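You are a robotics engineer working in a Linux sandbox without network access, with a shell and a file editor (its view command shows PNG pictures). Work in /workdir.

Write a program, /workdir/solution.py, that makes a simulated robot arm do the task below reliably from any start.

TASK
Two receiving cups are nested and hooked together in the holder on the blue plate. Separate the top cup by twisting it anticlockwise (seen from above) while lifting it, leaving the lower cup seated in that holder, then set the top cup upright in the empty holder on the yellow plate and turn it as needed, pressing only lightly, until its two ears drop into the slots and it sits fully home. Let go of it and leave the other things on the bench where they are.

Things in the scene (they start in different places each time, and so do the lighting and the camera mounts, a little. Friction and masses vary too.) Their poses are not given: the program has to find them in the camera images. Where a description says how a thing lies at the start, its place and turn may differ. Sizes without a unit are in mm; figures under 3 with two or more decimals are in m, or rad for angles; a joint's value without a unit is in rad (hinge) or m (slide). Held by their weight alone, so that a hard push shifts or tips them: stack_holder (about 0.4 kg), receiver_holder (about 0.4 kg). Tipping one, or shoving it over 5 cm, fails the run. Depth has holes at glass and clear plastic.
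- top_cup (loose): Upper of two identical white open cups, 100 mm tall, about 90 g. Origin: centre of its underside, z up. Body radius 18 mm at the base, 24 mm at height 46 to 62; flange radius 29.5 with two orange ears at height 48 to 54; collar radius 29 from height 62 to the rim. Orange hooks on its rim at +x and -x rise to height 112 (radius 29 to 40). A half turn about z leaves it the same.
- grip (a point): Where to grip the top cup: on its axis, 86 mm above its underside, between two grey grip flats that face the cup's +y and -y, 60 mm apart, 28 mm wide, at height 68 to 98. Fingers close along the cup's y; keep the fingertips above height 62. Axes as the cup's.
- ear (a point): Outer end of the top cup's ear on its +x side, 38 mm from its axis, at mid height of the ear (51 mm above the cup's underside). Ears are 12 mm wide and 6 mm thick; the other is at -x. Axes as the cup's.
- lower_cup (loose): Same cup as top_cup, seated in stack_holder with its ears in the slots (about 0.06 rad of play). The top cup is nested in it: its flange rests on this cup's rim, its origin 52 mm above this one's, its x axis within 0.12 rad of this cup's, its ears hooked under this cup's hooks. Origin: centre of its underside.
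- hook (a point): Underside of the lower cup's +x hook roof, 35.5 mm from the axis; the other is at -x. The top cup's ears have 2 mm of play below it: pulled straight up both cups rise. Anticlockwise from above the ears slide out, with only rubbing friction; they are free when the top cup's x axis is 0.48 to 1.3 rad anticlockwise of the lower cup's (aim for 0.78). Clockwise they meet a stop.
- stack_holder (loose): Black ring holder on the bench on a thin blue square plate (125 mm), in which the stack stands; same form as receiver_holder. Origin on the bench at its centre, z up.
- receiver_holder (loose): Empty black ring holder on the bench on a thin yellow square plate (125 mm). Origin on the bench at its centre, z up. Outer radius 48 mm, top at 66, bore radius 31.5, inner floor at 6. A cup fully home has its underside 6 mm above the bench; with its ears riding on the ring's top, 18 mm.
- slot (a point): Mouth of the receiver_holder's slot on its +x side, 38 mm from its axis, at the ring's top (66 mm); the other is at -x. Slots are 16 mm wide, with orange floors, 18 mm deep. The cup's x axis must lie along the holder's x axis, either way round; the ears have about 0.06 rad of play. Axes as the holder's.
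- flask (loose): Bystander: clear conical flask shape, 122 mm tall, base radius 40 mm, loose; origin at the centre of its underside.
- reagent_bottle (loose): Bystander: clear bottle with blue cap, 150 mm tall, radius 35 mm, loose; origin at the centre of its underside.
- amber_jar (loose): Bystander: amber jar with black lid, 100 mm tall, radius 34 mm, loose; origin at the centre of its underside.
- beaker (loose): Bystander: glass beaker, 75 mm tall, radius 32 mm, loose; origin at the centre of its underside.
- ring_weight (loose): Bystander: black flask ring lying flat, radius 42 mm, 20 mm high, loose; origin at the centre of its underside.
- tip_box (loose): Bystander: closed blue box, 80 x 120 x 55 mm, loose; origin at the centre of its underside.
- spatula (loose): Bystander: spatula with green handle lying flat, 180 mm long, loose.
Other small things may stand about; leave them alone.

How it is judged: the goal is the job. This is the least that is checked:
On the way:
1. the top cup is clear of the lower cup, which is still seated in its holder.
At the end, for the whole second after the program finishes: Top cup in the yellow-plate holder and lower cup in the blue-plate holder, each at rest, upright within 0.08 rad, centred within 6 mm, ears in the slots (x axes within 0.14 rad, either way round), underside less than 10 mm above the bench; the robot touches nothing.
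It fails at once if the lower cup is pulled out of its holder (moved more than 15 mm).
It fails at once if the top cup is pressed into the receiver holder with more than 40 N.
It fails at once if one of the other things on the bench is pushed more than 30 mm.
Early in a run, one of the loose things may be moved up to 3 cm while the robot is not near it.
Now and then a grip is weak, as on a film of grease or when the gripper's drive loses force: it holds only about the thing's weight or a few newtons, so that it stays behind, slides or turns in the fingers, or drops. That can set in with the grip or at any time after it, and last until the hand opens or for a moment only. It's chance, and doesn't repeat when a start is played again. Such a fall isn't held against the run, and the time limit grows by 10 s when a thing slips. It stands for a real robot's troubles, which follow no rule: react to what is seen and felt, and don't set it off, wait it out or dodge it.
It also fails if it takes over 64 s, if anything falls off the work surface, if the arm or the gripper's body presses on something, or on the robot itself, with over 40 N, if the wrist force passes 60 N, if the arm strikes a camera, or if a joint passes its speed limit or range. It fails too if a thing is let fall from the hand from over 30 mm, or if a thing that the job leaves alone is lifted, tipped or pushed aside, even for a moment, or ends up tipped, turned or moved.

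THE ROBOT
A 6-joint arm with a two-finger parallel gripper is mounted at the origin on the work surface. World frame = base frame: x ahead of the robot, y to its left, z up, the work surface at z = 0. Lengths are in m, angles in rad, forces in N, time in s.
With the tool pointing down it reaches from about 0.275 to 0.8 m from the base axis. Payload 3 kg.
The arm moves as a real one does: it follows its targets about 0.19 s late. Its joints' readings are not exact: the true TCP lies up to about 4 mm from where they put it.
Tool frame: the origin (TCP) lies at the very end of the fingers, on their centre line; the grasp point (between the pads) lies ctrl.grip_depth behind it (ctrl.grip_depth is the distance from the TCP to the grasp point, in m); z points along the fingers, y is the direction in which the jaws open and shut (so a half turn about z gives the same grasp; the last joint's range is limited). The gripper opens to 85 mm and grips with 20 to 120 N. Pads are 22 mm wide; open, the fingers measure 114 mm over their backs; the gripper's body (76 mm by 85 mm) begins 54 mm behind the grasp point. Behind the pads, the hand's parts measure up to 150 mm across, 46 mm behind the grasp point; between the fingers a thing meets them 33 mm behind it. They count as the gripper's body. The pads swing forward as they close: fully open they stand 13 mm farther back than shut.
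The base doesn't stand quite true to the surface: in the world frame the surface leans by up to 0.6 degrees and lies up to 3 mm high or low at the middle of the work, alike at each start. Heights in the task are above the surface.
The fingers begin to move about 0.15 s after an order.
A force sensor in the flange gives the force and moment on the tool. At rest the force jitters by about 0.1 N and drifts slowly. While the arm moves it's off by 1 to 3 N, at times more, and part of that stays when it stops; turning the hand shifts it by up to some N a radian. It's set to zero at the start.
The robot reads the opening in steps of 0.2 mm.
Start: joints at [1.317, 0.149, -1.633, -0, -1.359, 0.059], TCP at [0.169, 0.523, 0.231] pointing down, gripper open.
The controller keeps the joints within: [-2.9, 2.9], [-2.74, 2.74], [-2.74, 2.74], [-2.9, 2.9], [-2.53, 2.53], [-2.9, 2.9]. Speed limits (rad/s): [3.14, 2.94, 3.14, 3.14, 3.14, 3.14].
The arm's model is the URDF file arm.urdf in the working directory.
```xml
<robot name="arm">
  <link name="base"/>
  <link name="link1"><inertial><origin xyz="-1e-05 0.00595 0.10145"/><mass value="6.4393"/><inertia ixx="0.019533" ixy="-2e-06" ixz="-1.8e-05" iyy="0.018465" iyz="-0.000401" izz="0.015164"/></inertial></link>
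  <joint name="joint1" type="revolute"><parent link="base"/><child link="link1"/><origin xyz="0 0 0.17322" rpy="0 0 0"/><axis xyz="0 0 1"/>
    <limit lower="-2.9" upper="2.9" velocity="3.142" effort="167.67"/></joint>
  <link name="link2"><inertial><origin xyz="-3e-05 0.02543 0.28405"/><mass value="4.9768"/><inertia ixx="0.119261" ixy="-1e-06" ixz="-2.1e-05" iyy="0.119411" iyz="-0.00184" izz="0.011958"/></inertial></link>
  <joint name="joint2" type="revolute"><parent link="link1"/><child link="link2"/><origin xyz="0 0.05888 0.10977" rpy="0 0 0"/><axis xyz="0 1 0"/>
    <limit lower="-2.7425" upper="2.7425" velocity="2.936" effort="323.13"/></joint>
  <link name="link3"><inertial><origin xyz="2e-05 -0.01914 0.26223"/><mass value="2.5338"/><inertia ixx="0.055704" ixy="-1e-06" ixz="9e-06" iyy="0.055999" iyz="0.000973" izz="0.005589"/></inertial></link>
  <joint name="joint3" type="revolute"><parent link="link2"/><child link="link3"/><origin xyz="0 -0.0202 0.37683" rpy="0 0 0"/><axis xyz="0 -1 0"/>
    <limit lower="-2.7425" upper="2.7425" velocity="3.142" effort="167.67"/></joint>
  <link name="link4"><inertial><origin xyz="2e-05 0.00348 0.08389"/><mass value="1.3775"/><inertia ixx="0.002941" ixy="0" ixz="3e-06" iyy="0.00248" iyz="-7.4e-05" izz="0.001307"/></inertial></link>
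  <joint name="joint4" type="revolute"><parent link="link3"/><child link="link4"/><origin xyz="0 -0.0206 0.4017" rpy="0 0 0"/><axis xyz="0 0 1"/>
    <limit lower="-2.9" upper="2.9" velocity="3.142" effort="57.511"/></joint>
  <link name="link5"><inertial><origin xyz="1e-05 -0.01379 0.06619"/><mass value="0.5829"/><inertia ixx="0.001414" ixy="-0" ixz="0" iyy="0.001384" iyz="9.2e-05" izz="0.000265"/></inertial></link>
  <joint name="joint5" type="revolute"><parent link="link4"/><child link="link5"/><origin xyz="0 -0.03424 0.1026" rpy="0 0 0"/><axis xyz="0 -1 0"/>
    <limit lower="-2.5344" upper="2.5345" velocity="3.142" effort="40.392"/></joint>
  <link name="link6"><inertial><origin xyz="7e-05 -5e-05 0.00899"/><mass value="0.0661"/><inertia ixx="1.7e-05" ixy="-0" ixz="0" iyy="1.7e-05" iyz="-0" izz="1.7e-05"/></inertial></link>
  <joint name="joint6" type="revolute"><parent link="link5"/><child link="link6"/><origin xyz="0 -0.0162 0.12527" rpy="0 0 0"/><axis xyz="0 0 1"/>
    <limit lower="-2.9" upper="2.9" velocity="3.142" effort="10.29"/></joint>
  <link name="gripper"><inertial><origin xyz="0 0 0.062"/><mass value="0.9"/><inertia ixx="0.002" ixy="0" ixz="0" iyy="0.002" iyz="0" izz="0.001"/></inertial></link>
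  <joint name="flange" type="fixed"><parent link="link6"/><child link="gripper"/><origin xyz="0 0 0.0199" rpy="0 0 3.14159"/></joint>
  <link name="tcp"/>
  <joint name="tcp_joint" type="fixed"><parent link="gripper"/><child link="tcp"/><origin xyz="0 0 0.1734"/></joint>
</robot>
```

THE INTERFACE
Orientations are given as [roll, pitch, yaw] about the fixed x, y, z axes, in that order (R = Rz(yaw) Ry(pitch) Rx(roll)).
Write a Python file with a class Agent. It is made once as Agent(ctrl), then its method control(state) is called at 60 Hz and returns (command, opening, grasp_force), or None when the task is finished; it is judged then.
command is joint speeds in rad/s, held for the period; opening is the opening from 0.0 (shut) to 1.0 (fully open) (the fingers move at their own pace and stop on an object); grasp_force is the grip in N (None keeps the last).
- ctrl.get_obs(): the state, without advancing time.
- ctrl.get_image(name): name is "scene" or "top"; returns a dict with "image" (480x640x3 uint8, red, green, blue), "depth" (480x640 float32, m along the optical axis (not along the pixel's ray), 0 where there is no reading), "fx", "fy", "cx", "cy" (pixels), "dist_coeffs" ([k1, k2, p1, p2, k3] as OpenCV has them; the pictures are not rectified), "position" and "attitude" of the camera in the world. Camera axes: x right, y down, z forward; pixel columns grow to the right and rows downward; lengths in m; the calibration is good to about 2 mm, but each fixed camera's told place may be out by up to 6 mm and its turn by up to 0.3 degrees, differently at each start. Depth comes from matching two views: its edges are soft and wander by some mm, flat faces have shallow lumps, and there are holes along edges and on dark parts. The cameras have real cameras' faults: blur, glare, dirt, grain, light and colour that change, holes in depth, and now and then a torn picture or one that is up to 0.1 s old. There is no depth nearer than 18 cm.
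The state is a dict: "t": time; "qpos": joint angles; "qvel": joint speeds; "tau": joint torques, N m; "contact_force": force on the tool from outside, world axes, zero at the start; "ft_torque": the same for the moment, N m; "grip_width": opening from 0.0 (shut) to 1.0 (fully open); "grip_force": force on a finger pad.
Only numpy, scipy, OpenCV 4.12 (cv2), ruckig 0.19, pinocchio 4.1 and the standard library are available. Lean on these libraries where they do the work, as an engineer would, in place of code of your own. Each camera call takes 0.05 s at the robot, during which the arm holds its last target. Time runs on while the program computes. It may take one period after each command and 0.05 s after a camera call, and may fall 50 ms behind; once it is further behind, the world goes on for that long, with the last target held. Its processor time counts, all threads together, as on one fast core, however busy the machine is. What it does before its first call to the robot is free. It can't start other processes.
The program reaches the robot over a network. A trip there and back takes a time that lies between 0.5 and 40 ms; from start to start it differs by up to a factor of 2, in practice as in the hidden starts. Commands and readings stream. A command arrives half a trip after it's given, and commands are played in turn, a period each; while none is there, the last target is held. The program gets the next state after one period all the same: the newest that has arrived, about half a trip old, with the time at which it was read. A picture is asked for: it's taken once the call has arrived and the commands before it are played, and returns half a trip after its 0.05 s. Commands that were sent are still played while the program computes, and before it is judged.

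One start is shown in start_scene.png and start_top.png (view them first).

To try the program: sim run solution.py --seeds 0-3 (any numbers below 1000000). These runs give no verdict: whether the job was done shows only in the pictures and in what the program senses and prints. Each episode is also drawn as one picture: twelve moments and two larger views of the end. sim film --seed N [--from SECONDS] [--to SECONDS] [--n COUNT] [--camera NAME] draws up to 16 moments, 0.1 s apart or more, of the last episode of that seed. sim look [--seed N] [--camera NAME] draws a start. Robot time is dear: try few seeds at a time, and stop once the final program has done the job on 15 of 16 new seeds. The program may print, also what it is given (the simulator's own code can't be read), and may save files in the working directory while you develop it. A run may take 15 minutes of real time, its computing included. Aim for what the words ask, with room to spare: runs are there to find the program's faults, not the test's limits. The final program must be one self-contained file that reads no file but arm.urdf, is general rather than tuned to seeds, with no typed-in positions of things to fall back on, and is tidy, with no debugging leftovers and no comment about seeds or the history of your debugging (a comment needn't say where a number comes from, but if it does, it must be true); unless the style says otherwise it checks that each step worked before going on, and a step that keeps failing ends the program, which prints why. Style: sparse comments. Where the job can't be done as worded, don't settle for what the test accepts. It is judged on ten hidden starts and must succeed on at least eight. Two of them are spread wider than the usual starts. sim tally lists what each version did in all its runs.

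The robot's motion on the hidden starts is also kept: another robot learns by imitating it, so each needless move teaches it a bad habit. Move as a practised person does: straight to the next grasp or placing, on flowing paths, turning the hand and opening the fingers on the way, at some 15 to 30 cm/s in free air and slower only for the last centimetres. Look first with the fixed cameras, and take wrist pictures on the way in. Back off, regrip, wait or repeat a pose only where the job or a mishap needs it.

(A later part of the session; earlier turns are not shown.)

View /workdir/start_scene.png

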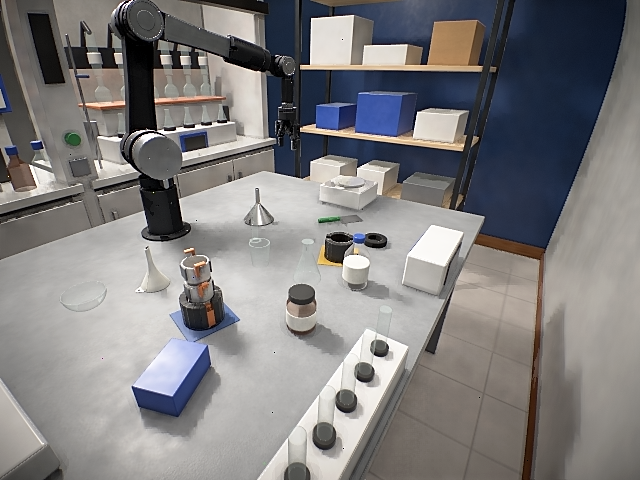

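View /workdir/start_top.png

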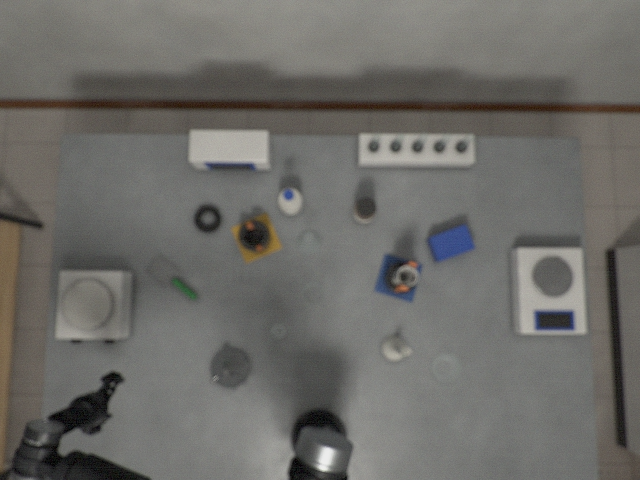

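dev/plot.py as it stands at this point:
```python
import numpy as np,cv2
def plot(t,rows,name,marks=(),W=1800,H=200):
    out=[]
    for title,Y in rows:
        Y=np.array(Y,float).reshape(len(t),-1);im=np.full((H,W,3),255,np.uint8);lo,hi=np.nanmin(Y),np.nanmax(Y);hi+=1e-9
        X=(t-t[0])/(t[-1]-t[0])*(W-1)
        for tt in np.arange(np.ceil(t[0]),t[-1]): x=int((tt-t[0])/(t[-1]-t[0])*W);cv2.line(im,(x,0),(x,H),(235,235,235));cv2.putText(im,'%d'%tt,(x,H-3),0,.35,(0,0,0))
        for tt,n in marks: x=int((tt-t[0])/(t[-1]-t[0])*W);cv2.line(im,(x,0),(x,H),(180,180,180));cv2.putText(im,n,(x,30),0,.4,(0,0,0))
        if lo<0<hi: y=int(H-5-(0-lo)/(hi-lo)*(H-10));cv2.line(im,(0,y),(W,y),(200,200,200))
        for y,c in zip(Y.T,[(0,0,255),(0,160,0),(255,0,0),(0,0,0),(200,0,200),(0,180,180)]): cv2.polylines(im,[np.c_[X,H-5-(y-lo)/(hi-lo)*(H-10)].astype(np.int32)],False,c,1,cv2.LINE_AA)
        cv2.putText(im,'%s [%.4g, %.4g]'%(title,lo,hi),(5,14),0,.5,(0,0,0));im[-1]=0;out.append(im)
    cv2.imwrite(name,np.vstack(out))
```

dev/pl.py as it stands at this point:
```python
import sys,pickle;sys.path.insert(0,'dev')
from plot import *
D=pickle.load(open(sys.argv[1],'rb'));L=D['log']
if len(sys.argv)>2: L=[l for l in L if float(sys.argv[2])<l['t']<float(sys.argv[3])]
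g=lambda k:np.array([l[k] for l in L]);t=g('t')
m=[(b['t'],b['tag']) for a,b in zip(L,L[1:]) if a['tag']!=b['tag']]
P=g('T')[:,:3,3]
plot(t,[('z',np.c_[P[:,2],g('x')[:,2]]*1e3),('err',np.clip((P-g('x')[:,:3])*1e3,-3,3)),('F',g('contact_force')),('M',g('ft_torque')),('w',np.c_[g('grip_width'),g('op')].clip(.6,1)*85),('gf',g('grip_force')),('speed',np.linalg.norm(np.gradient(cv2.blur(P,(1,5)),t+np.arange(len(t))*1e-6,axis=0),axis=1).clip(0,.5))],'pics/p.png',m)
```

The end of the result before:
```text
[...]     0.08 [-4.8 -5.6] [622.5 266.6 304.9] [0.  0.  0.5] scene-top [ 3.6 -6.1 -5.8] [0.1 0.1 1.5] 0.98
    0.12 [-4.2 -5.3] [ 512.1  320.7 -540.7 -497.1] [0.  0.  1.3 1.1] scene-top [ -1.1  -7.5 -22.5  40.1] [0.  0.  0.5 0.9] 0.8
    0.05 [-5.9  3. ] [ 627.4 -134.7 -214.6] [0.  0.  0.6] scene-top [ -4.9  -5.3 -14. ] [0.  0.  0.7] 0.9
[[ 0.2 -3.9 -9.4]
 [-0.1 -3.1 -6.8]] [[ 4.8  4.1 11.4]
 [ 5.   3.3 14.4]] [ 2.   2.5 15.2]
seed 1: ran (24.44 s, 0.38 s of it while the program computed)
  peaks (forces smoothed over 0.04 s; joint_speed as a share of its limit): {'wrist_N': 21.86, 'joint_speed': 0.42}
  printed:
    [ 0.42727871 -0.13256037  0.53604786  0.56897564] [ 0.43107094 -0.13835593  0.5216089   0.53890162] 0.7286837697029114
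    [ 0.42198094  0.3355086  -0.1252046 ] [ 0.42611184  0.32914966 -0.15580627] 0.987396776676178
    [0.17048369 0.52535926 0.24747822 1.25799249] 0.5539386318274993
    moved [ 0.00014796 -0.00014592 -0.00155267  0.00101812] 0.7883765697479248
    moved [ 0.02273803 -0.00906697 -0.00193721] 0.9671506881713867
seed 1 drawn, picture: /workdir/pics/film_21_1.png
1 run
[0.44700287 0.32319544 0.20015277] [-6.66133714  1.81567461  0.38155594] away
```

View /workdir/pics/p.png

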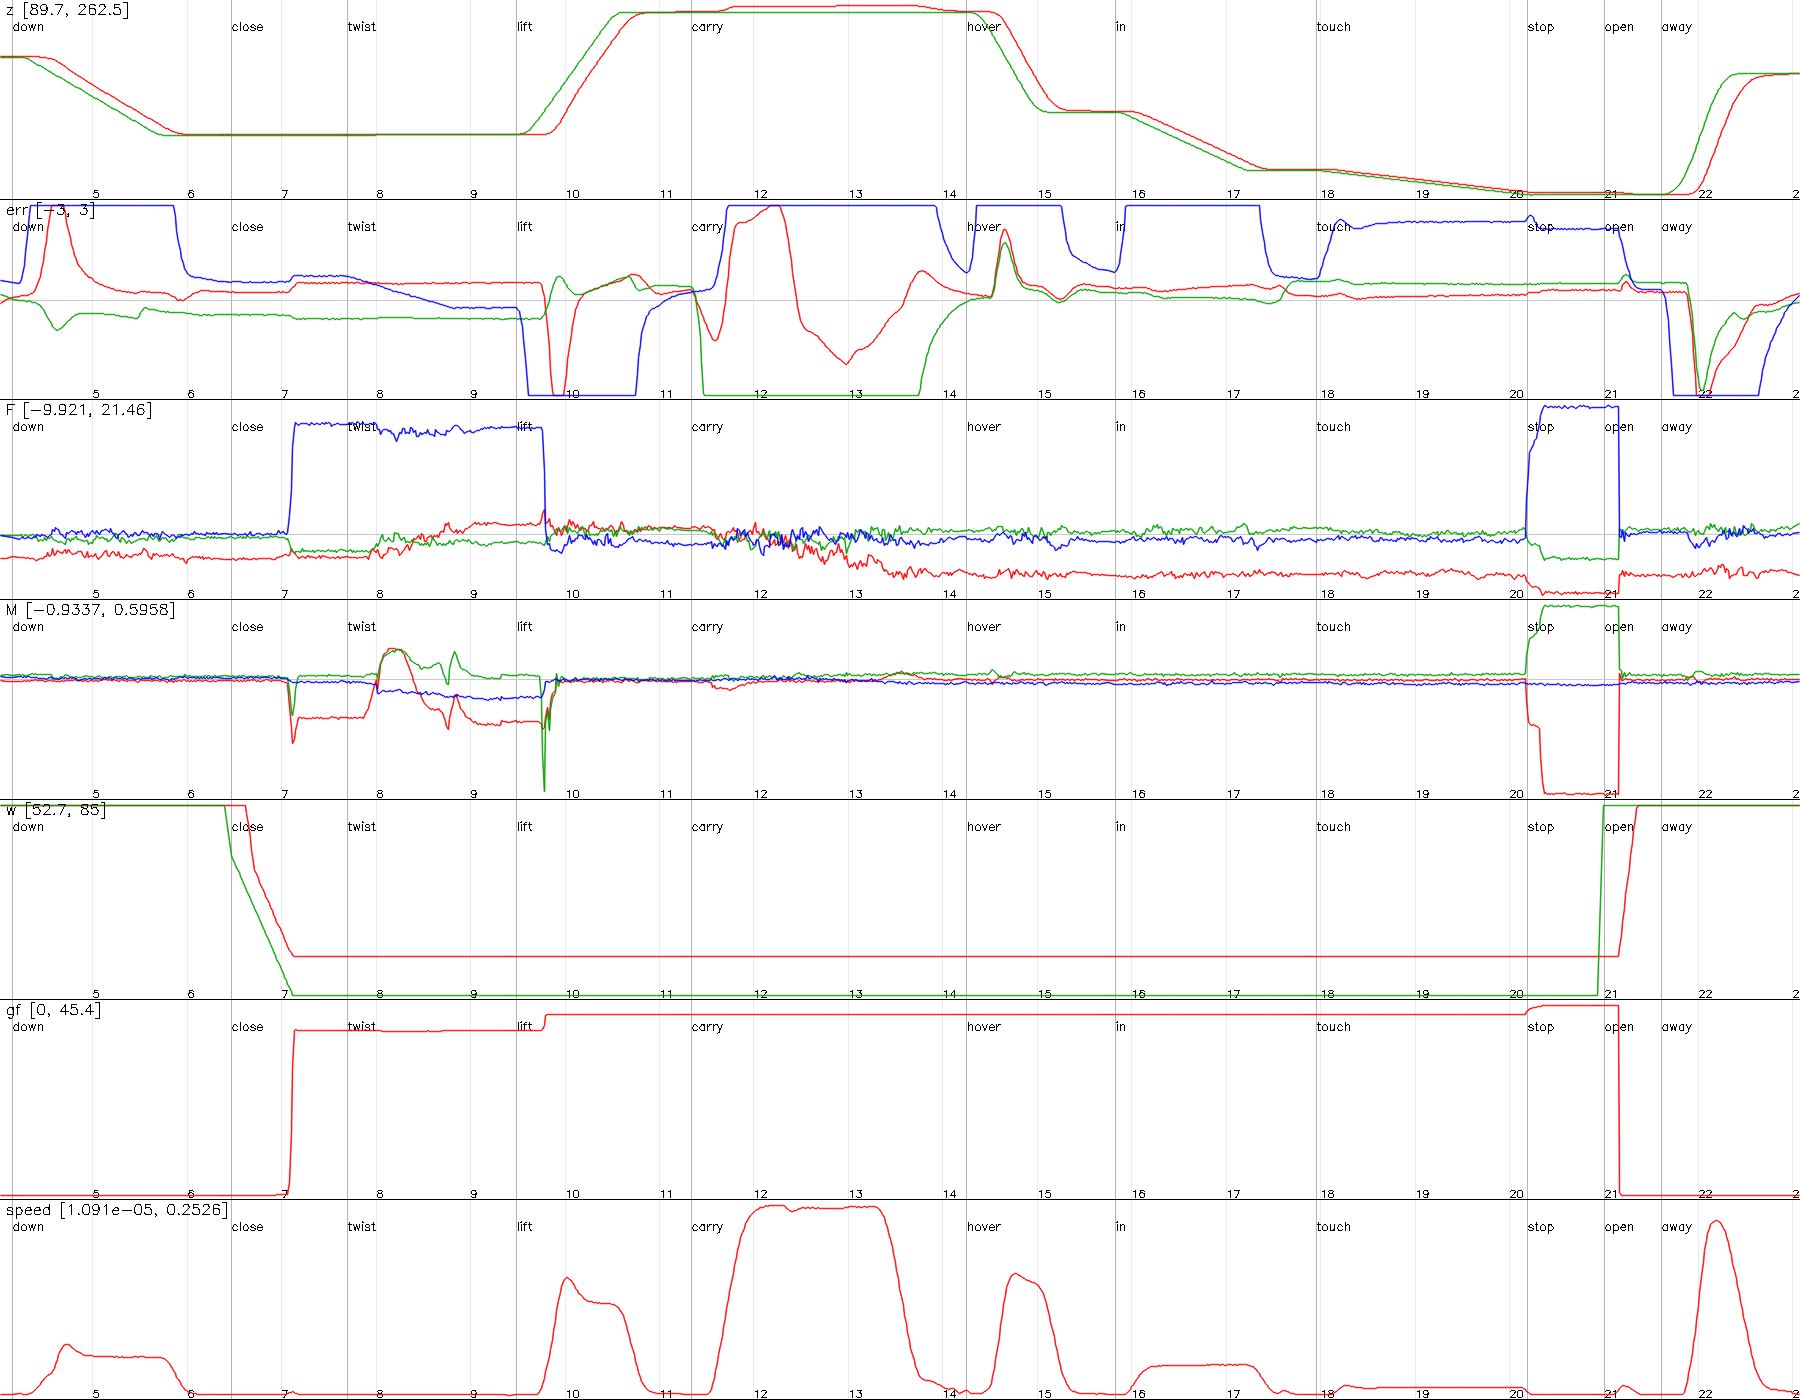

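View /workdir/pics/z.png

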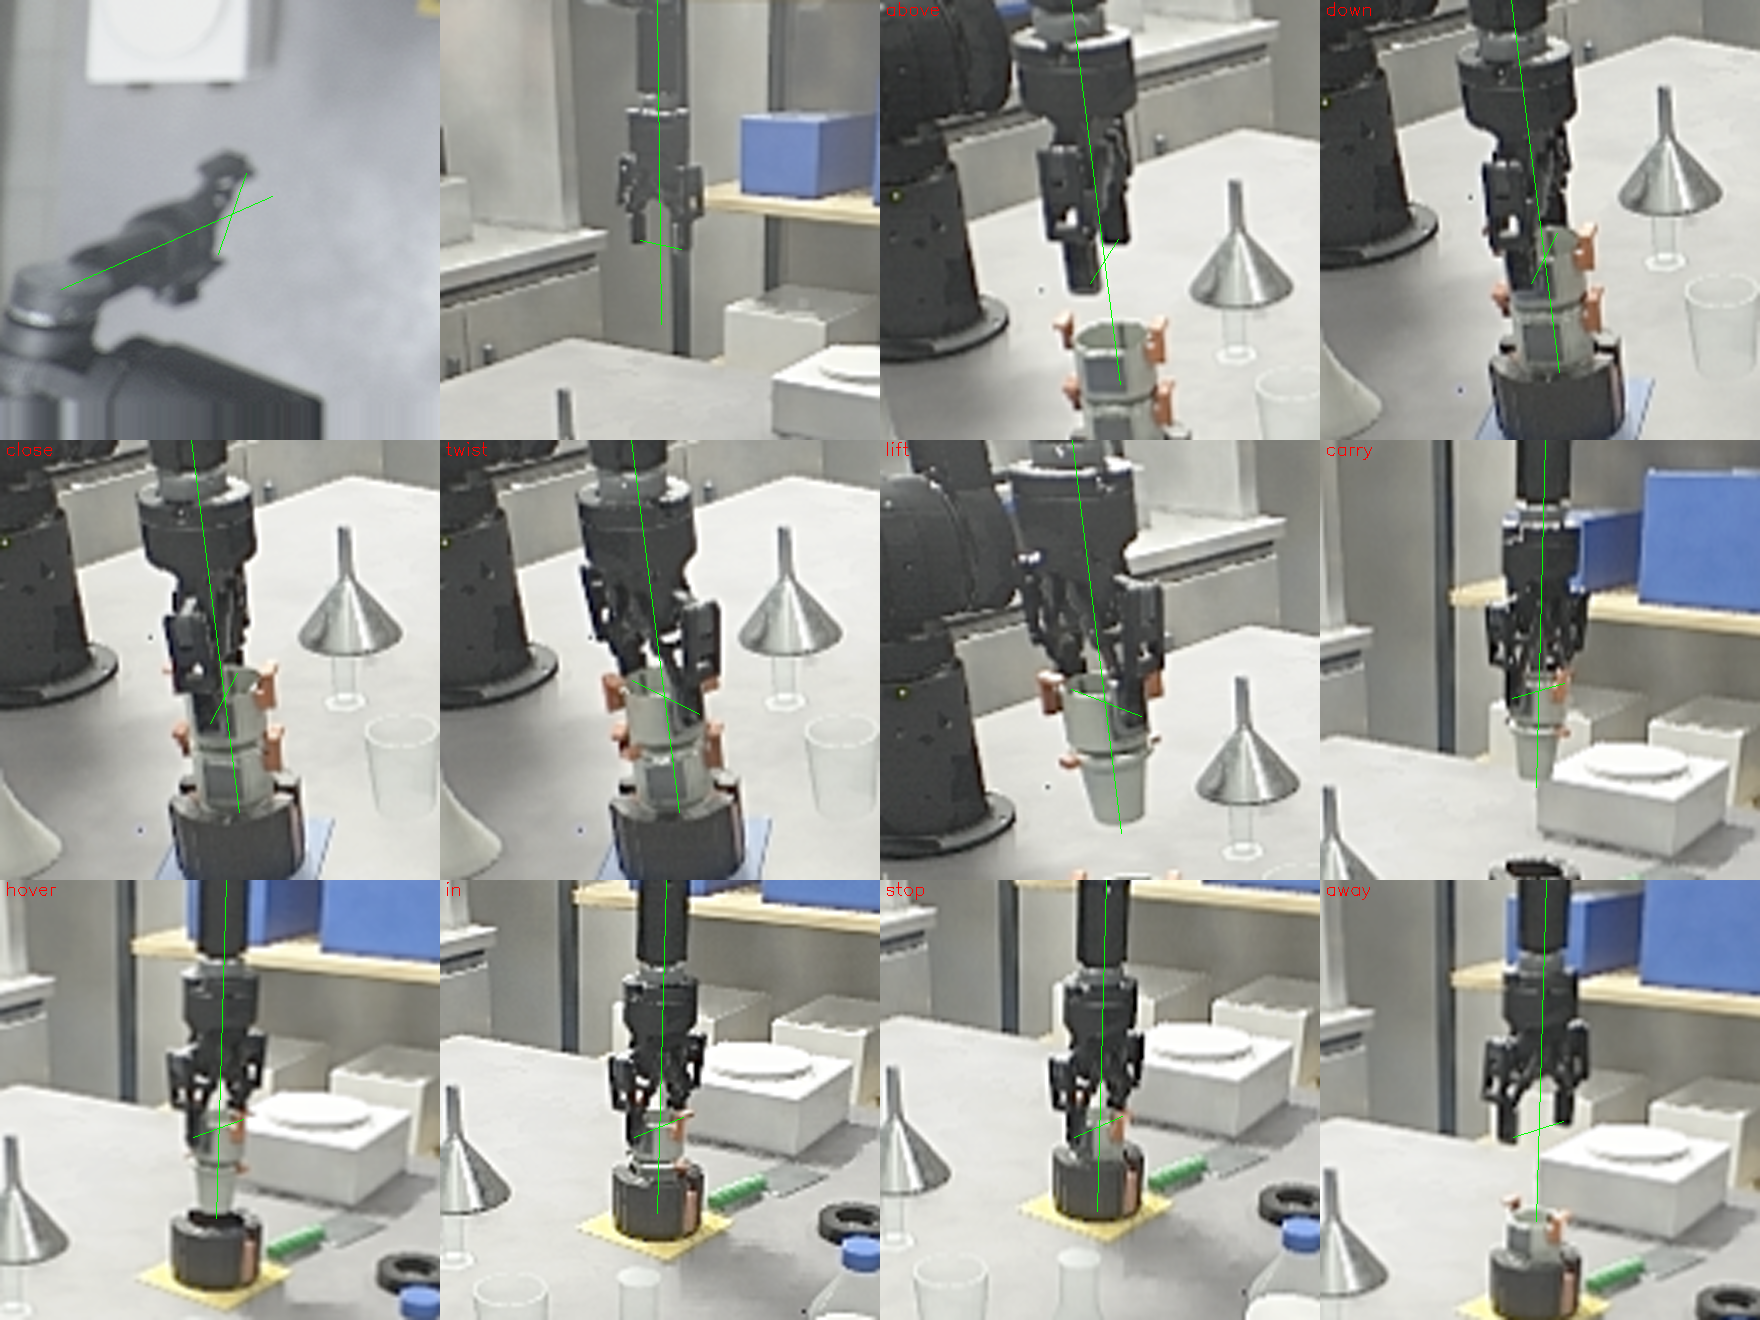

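```bash
cd /workdir; cat > dev/jid.py <<'E'
import sys,pickle;sys.path.insert(0,'dev')
from plot import *
L=pickle.load(open(sys.argv[1],'rb'))['log']
g=lambda k:np.array([l[k] for l in L]);t=g('t');q=g('qpos');qc=g('qc');tau=g('tau')
print(np.unique(np.diff(t).round(3),return_counts=True))
m=[(b['t'],b['tag']) for a,b in zip(L,L[1:]) if a['tag']!=b['tag']]
tt=np.arange(0,t[-1],1/600);rows=[]
from scipy.signal import lfilter
from scipy.optimize import least_squares
for j in (0,1,2,4,5):
    u=np.interp(tt,t,qc[:,j])-qc[0,j]
    def mod(p):
        y=u
        for T in p[1:3]:
            a=np.exp(-1/600/abs(T));y=lfilter([1-a],[1,-a],y)
        return np.interp(t-p[0],tt,y)+qc[0,j]
    def res(p):
        y=mod(p);return (q[:,j]-y+p[3]*np.tanh(np.gradient(y)*60/.003))*1e3
    r=least_squares(res,[.1,.05,.03,.001],loss='soft_l1',f_scale=.3,x_scale=[.01,.01,.01,.001]);print(j,r.x.round(4),res(r.x).std())
    y=mod(r.x);rows.append(('j%d'%j,np.c_[(q[:,j]-y)*1e3,np.clip(np.gradient(y)*60*5,-3,3)]))
plot(t,rows,'pics/p.png',m,H=280)
E
python3 dev/jid.py data/exp_03.pkl; python3 dev/pl.py data/exp_03.pkl 19.9 20.6; cp pics/p.png pics/p2.png; python3 dev/jid.py data/exp_03.pkl >/dev/null; python3 - <<'E'
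import pickle,numpy as np
np.set_printoptions(precision=2,suppress=True,linewidth=200)
L=pickle.load(open('/workdir/data/exp_03.pkl','rb'))['log']
for l in L:
    if 20.05<l['t']<20.45 or 7<l['t']<7.2 or 9.6<l['t']<10: print(round(l['t'],3),(l['T'][:3,3]*1e3),round(l['x'][2]*1e3,2),l['contact_force'],l['ft_torque'],round(l['grip_width']*85,1),round(l['grip_force'],1))
E
```

View /workdir/pics/p.png

```text
(array([0.017, 0.067, 0.075, 0.433]), array([1281,   16,    3,    1]))
0 [0.0751 0.0849 0.0428 0.0016] 0.930936461650574
1 [0.1354 0.069  0.0002 0.0003] 3.5680963137019086
2 [0.1133 0.0835 0.0005 0.0007] 3.142078735894536
4 [0.1074 0.0913 0.0002 0.0002] 2.6588231621665734
5 [0.0461 0.0939 0.058  0.0021] 0.6394610267936074
7.017 [ 429.59 -136.07  144.58] 144.0 [-3.32 -0.45  0.64] [-0.02  0.01  0.  ] 62.8 0.0
7.033 [ 429.55 -136.09  144.57] 144.0 [-3.29 -0.49  0.26] [-0.03  0.01  0.  ] 62.2 0.0
7.05 [ 429.56 -136.08  144.57] 144.0 [-3.25 -0.8   0.12] [-0.03  0.01  0.  ] 61.5 0.1
7.067 [ 429.56 -136.08  144.57] 144.0 [-3.36 -0.63  0.33] [-0.03  0.01 -0.  ] 60.9 0.1
7.083 [ 429.58 -136.08  144.58] 144.0 [-3.43 -1.42  3.14] [-0.22 -0.09 -0.01] 60.3 2.9
7.1 [ 429.68 -136.14  144.69] 144.0 [-2.3  -2.59  7.5 ] [-0.39 -0.27 -0.02] 59.9 14.8
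7.117 [ 429.7  -136.16  144.73] 144.0 [-2.81 -2.68 14.38] [-0.52 -0.29 -0.03] 59.4 30.2
7.133 [ 429.76 -136.19  144.78] 144.0 [-2.92 -3.01 17.72] [-0.49 -0.19 -0.03] 59.2 39.2
7.15 [ 429.81 -136.2   144.76] 144.0 [-3.17 -2.73 18.59] [-0.42 -0.09 -0.02] 59.2 39.5
7.167 [ 429.86 -136.21  144.78] 144.0 [-3.63 -2.72 18.21] [-0.35 -0.   -0.02] 59.2 39.4
7.183 [ 429.86 -136.2   144.76] 144.0 [-3.85 -2.78 18.13] [-0.31  0.02 -0.03] 59.2 39.4
9.617 [ 429.87 -136.21  144.76] 148.37 [ 1.72 -1.08 17.78] [-0.34  0.03 -0.15] 59.2 39.3
9.633 [ 429.86 -136.21  144.75] 149.59 [ 1.97 -1.08 17.47] [-0.34  0.03 -0.14] 59.2 39.3
9.65 [ 429.85 -136.2   144.74] 151.0 [ 1.76 -1.32 17.67] [-0.34  0.03 -0.14] 59.2 39.3
9.667 [ 429.87 -136.2   144.75] 152.58 [ 1.69 -1.14 17.62] [-0.34  0.03 -0.15] 59.2 39.3
9.683 [ 429.88 -136.2   144.75] 154.3 [ 1.54 -1.18 17.61] [-0.34  0.03 -0.15] 59.2 39.3
9.7 [ 429.87 -136.2   144.77] 156.12 [ 1.57 -1.23 17.77] [-0.35  0.02 -0.14] 59.2 39.3
9.717 [ 429.86 -136.2   144.76] 158.04 [ 1.86 -1.35 17.74] [-0.34  0.03 -0.14] 59.2 39.3
9.733 [ 429.86 -136.21  144.75] 160.0 [ 1.73 -1.25 17.8 ] [-0.35  0.02 -0.15] 59.2 39.3
9.75 [ 429.8  -136.2   144.77] 162.0 [ 2.48 -1.45 17.71] [-0.37 -0.17 -0.15] 59.2 39.3
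9.767 [ 429.64 -136.13  144.76] 164.0 [ 3.52 -1.6  17.09] [-0.4  -0.6  -0.13] 59.2 39.5
9.783 [ 429.42 -136.06  144.84] 166.0 [ 4.2  -1.78 10.44] [-0.39 -0.91 -0.08] 59.2 40.5
9.8 [ 429.05 -135.94  145.01] 168.0 [ 1.94 -1.2   1.05] [-0.31 -0.35 -0.02] 59.2 42.8
9.817 [ 428.48 -135.8   145.24] 170.0 [ 2.13 -0.22 -1.53] [-0.23 -0.26 -0.02] 59.2 43.0
9.833 [ 427.83 -135.62  145.67] 172.0 [ 2.76 -1.03 -1.45] [-0.32 -0.41 -0.03] 59.2 43.1
9.85 [ 427.11 -135.42  146.25] 174.0 [ 1.36 -0.27 -2.34] [-0.18 -0.25 -0.02] 59.2 43.2
9.867 [ 426.47 -135.25  147.14] 176.0 [ 1.54  0.11 -2.5 ] [-0.11 -0.15 -0.01] 59.2 43.2
9.883 [ 425.93 -135.1   148.35] 178.0 [ 1.08  0.28 -2.52] [-0.11 -0.14 -0.01] 59.2 43.2
9.9 [ 425.54 -134.97  149.84] 180.0 [ 0.37  0.44 -2.71] [-0.09 -0.11  0.01] 59.2 43.2
9.917 [ 425.34 -134.9   151.64] 182.0 [-0.11  1.06 -2.35] [ 0.01  0.05 -0.  ] 59.2 43.2
9.933 [ 425.34 -134.85  153.67] 184.0 [ 1.24  0.76 -2.68] [-0.02 -0.06 -0.01] 59.2 43.2
9.95 [ 425.47 -134.86  155.89] 186.0 [ 0.61  0.52 -2.83] [-0.01  0.   -0.02] 59.2 43.2
9.967 [ 425.73 -134.9   158.26] 188.0 [-0.09  0.72 -3.09] [-0.03  0.02 -0.01] 59.2 43.2
9.983 [ 426.11 -134.95  160.75] 190.0 [ 0.72  1.25 -2.19] [-0.03  0.01  0.  ] 59.2 43.2
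20.058 [446.94 323.75  93.71] 91.24 [-7.37  0.68 -0.8 ] [-0.    0.04 -0.04] 59.2 43.1
20.075 [446.93 323.75  93.54] 91.07 [-7.12  0.18 -1.  ] [-0.01  0.04 -0.04] 59.2 43.1
20.092 [446.95 323.75  93.38] 90.91 [-6.67  0.6  -1.38] [-0.    0.05 -0.04] 59.2 43.1
20.108 [446.94 323.75  93.21] 90.74 [-6.6   0.73 -1.2 ] [-0.    0.04 -0.04] 59.2 43.1
20.125 [446.96 323.76  93.07] 90.57 [-6.82  0.89 -0.79] [-0.01  0.04 -0.03] 59.2 43.1
20.142 [446.96 323.76  92.89] 90.41 [-6.81  0.86 -0.83] [ 0.    0.04 -0.03] 59.2 43.1
20.158 [446.96 323.75  92.72] 90.24 [-6.59  1.15 -0.81] [-0.    0.04 -0.03] 59.2 43.1
20.175 [446.94 323.77  92.55] 90.07 [-6.8   0.94 -0.35] [ 0.    0.04 -0.04] 59.2 43.1
20.192 [446.97 323.76  92.44] 89.91 [-7.65 -0.25  5.85] [-0.17  0.19 -0.03] 59.2 43.8
20.208 [447.01 323.76  92.4 ] 89.78 [-7.87 -1.17 10.51] [-0.34  0.28 -0.04] 59.2 44.1
20.225 [447.01 323.77  92.37] 89.7 [-8.19 -1.29 13.57] [-0.35  0.33 -0.04] 59.2 44.5
20.242 [447.01 323.76  92.36] 89.7 [-8.54 -1.79 14.33] [-0.38  0.34 -0.04] 59.2 44.6
20.258 [447.02 323.77  92.36] 89.76 [-8.61 -1.63 14.94] [-0.37  0.34 -0.04] 59.2 44.7
20.275 [447.01 323.74  92.34] 89.85 [-8.51 -1.45 15.53] [-0.38  0.36 -0.04] 59.2 44.7
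20.292 [447.02 323.75  92.37] 89.95 [-8.59 -1.58 15.96] [-0.38  0.37 -0.04] 59.2 44.8
20.308 [447.01 323.77  92.35] 90.03 [-8.66 -1.77 16.95] [-0.39  0.39 -0.04] 59.2 44.9
20.325 [447.02 323.76  92.34] 90.07 [-8.88 -1.83 18.32] [-0.4   0.41 -0.03] 59.2 45.1
20.342 [447.05 323.78  92.35] 90.07 [-9.15 -2.58 19.74] [-0.62  0.49 -0.03] 59.2 45.1
20.358 [447.08 323.78  92.31] 90.07 [-9.92 -3.39 20.79] [-0.82  0.56 -0.04] 59.2 45.3
20.375 [447.09 323.79  92.32] 90.07 [-9.67 -4.14 21.3 ] [-0.92  0.59 -0.05] 59.2 45.4
20.392 [447.1  323.78  92.32] 90.07 [-9.42 -3.88 21.46] [-0.92  0.59 -0.05] 59.2 45.4
20.408 [447.08 323.77  92.3 ] 90.07 [-9.45 -3.88 21.11] [-0.93  0.58 -0.04] 59.2 45.4
20.425 [447.1  323.79  92.32] 90.07 [-9.33 -3.82 21.01] [-0.93  0.58 -0.04] 59.2 45.4
20.442 [447.08 323.8   92.31] 90.07 [-9.48 -3.79 21.23] [-0.93  0.59 -0.05] 59.2 45.4
```

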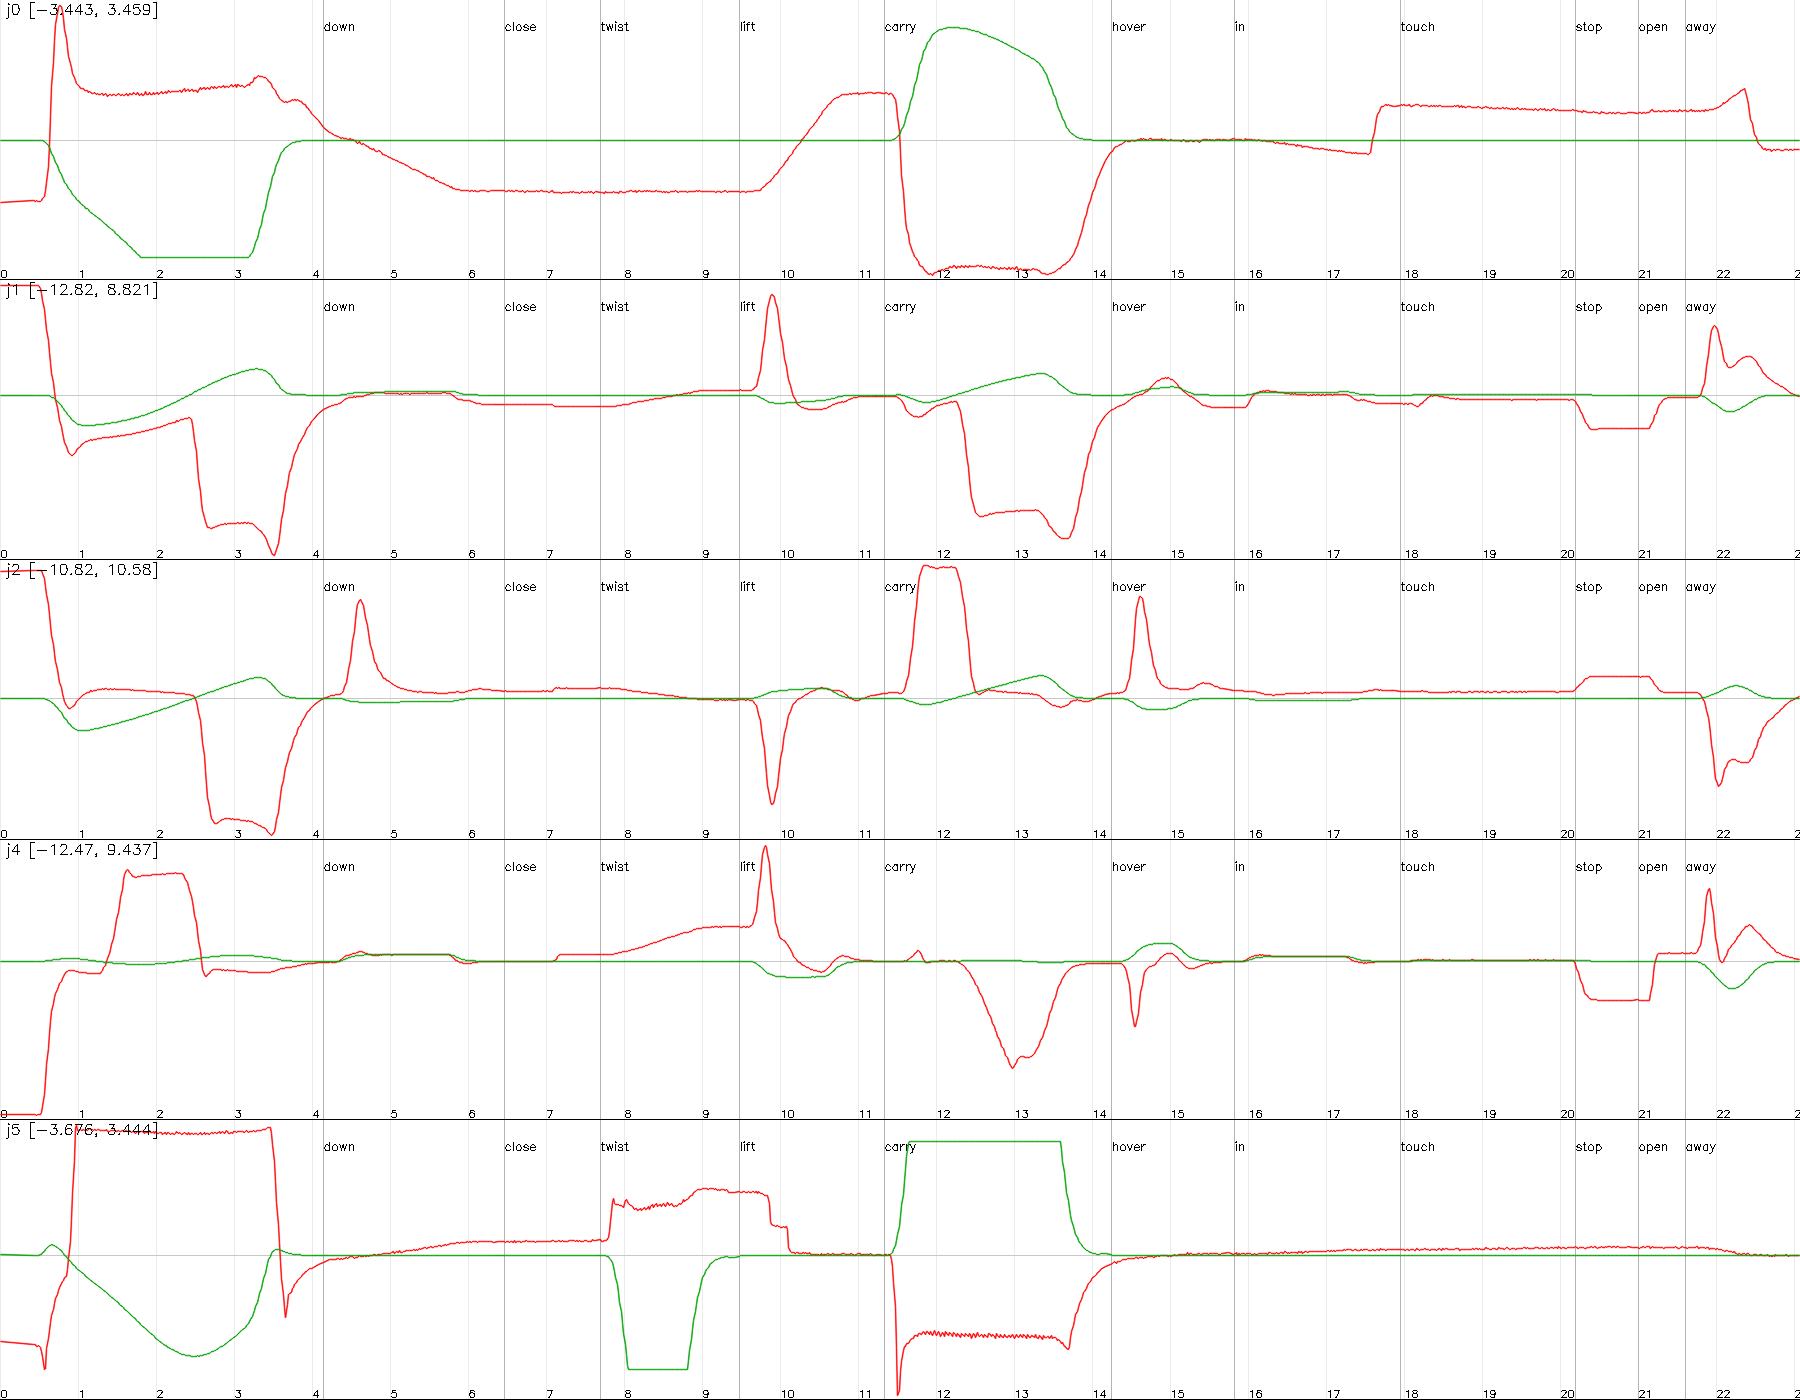

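```bash
cd /workdir; cat >> dev/jid.py <<'E'
import pinocchio as pin
M=pin.buildModelFromUrdf('arm.urdf');d=M.createData();G=np.array([pin.computeGeneralizedGravity(M,d,x).copy() for x in q])
rows2=[]
for j,r in zip((0,1,2,4),rows): rows2+=[r,('tau',(tau-G)[:,j])]
plot(t,rows2,'pics/p.png',m,H=190)
E
python3 dev/jid.py data/exp_03.pkl >/dev/null
```

View /workdir/pics/p.png

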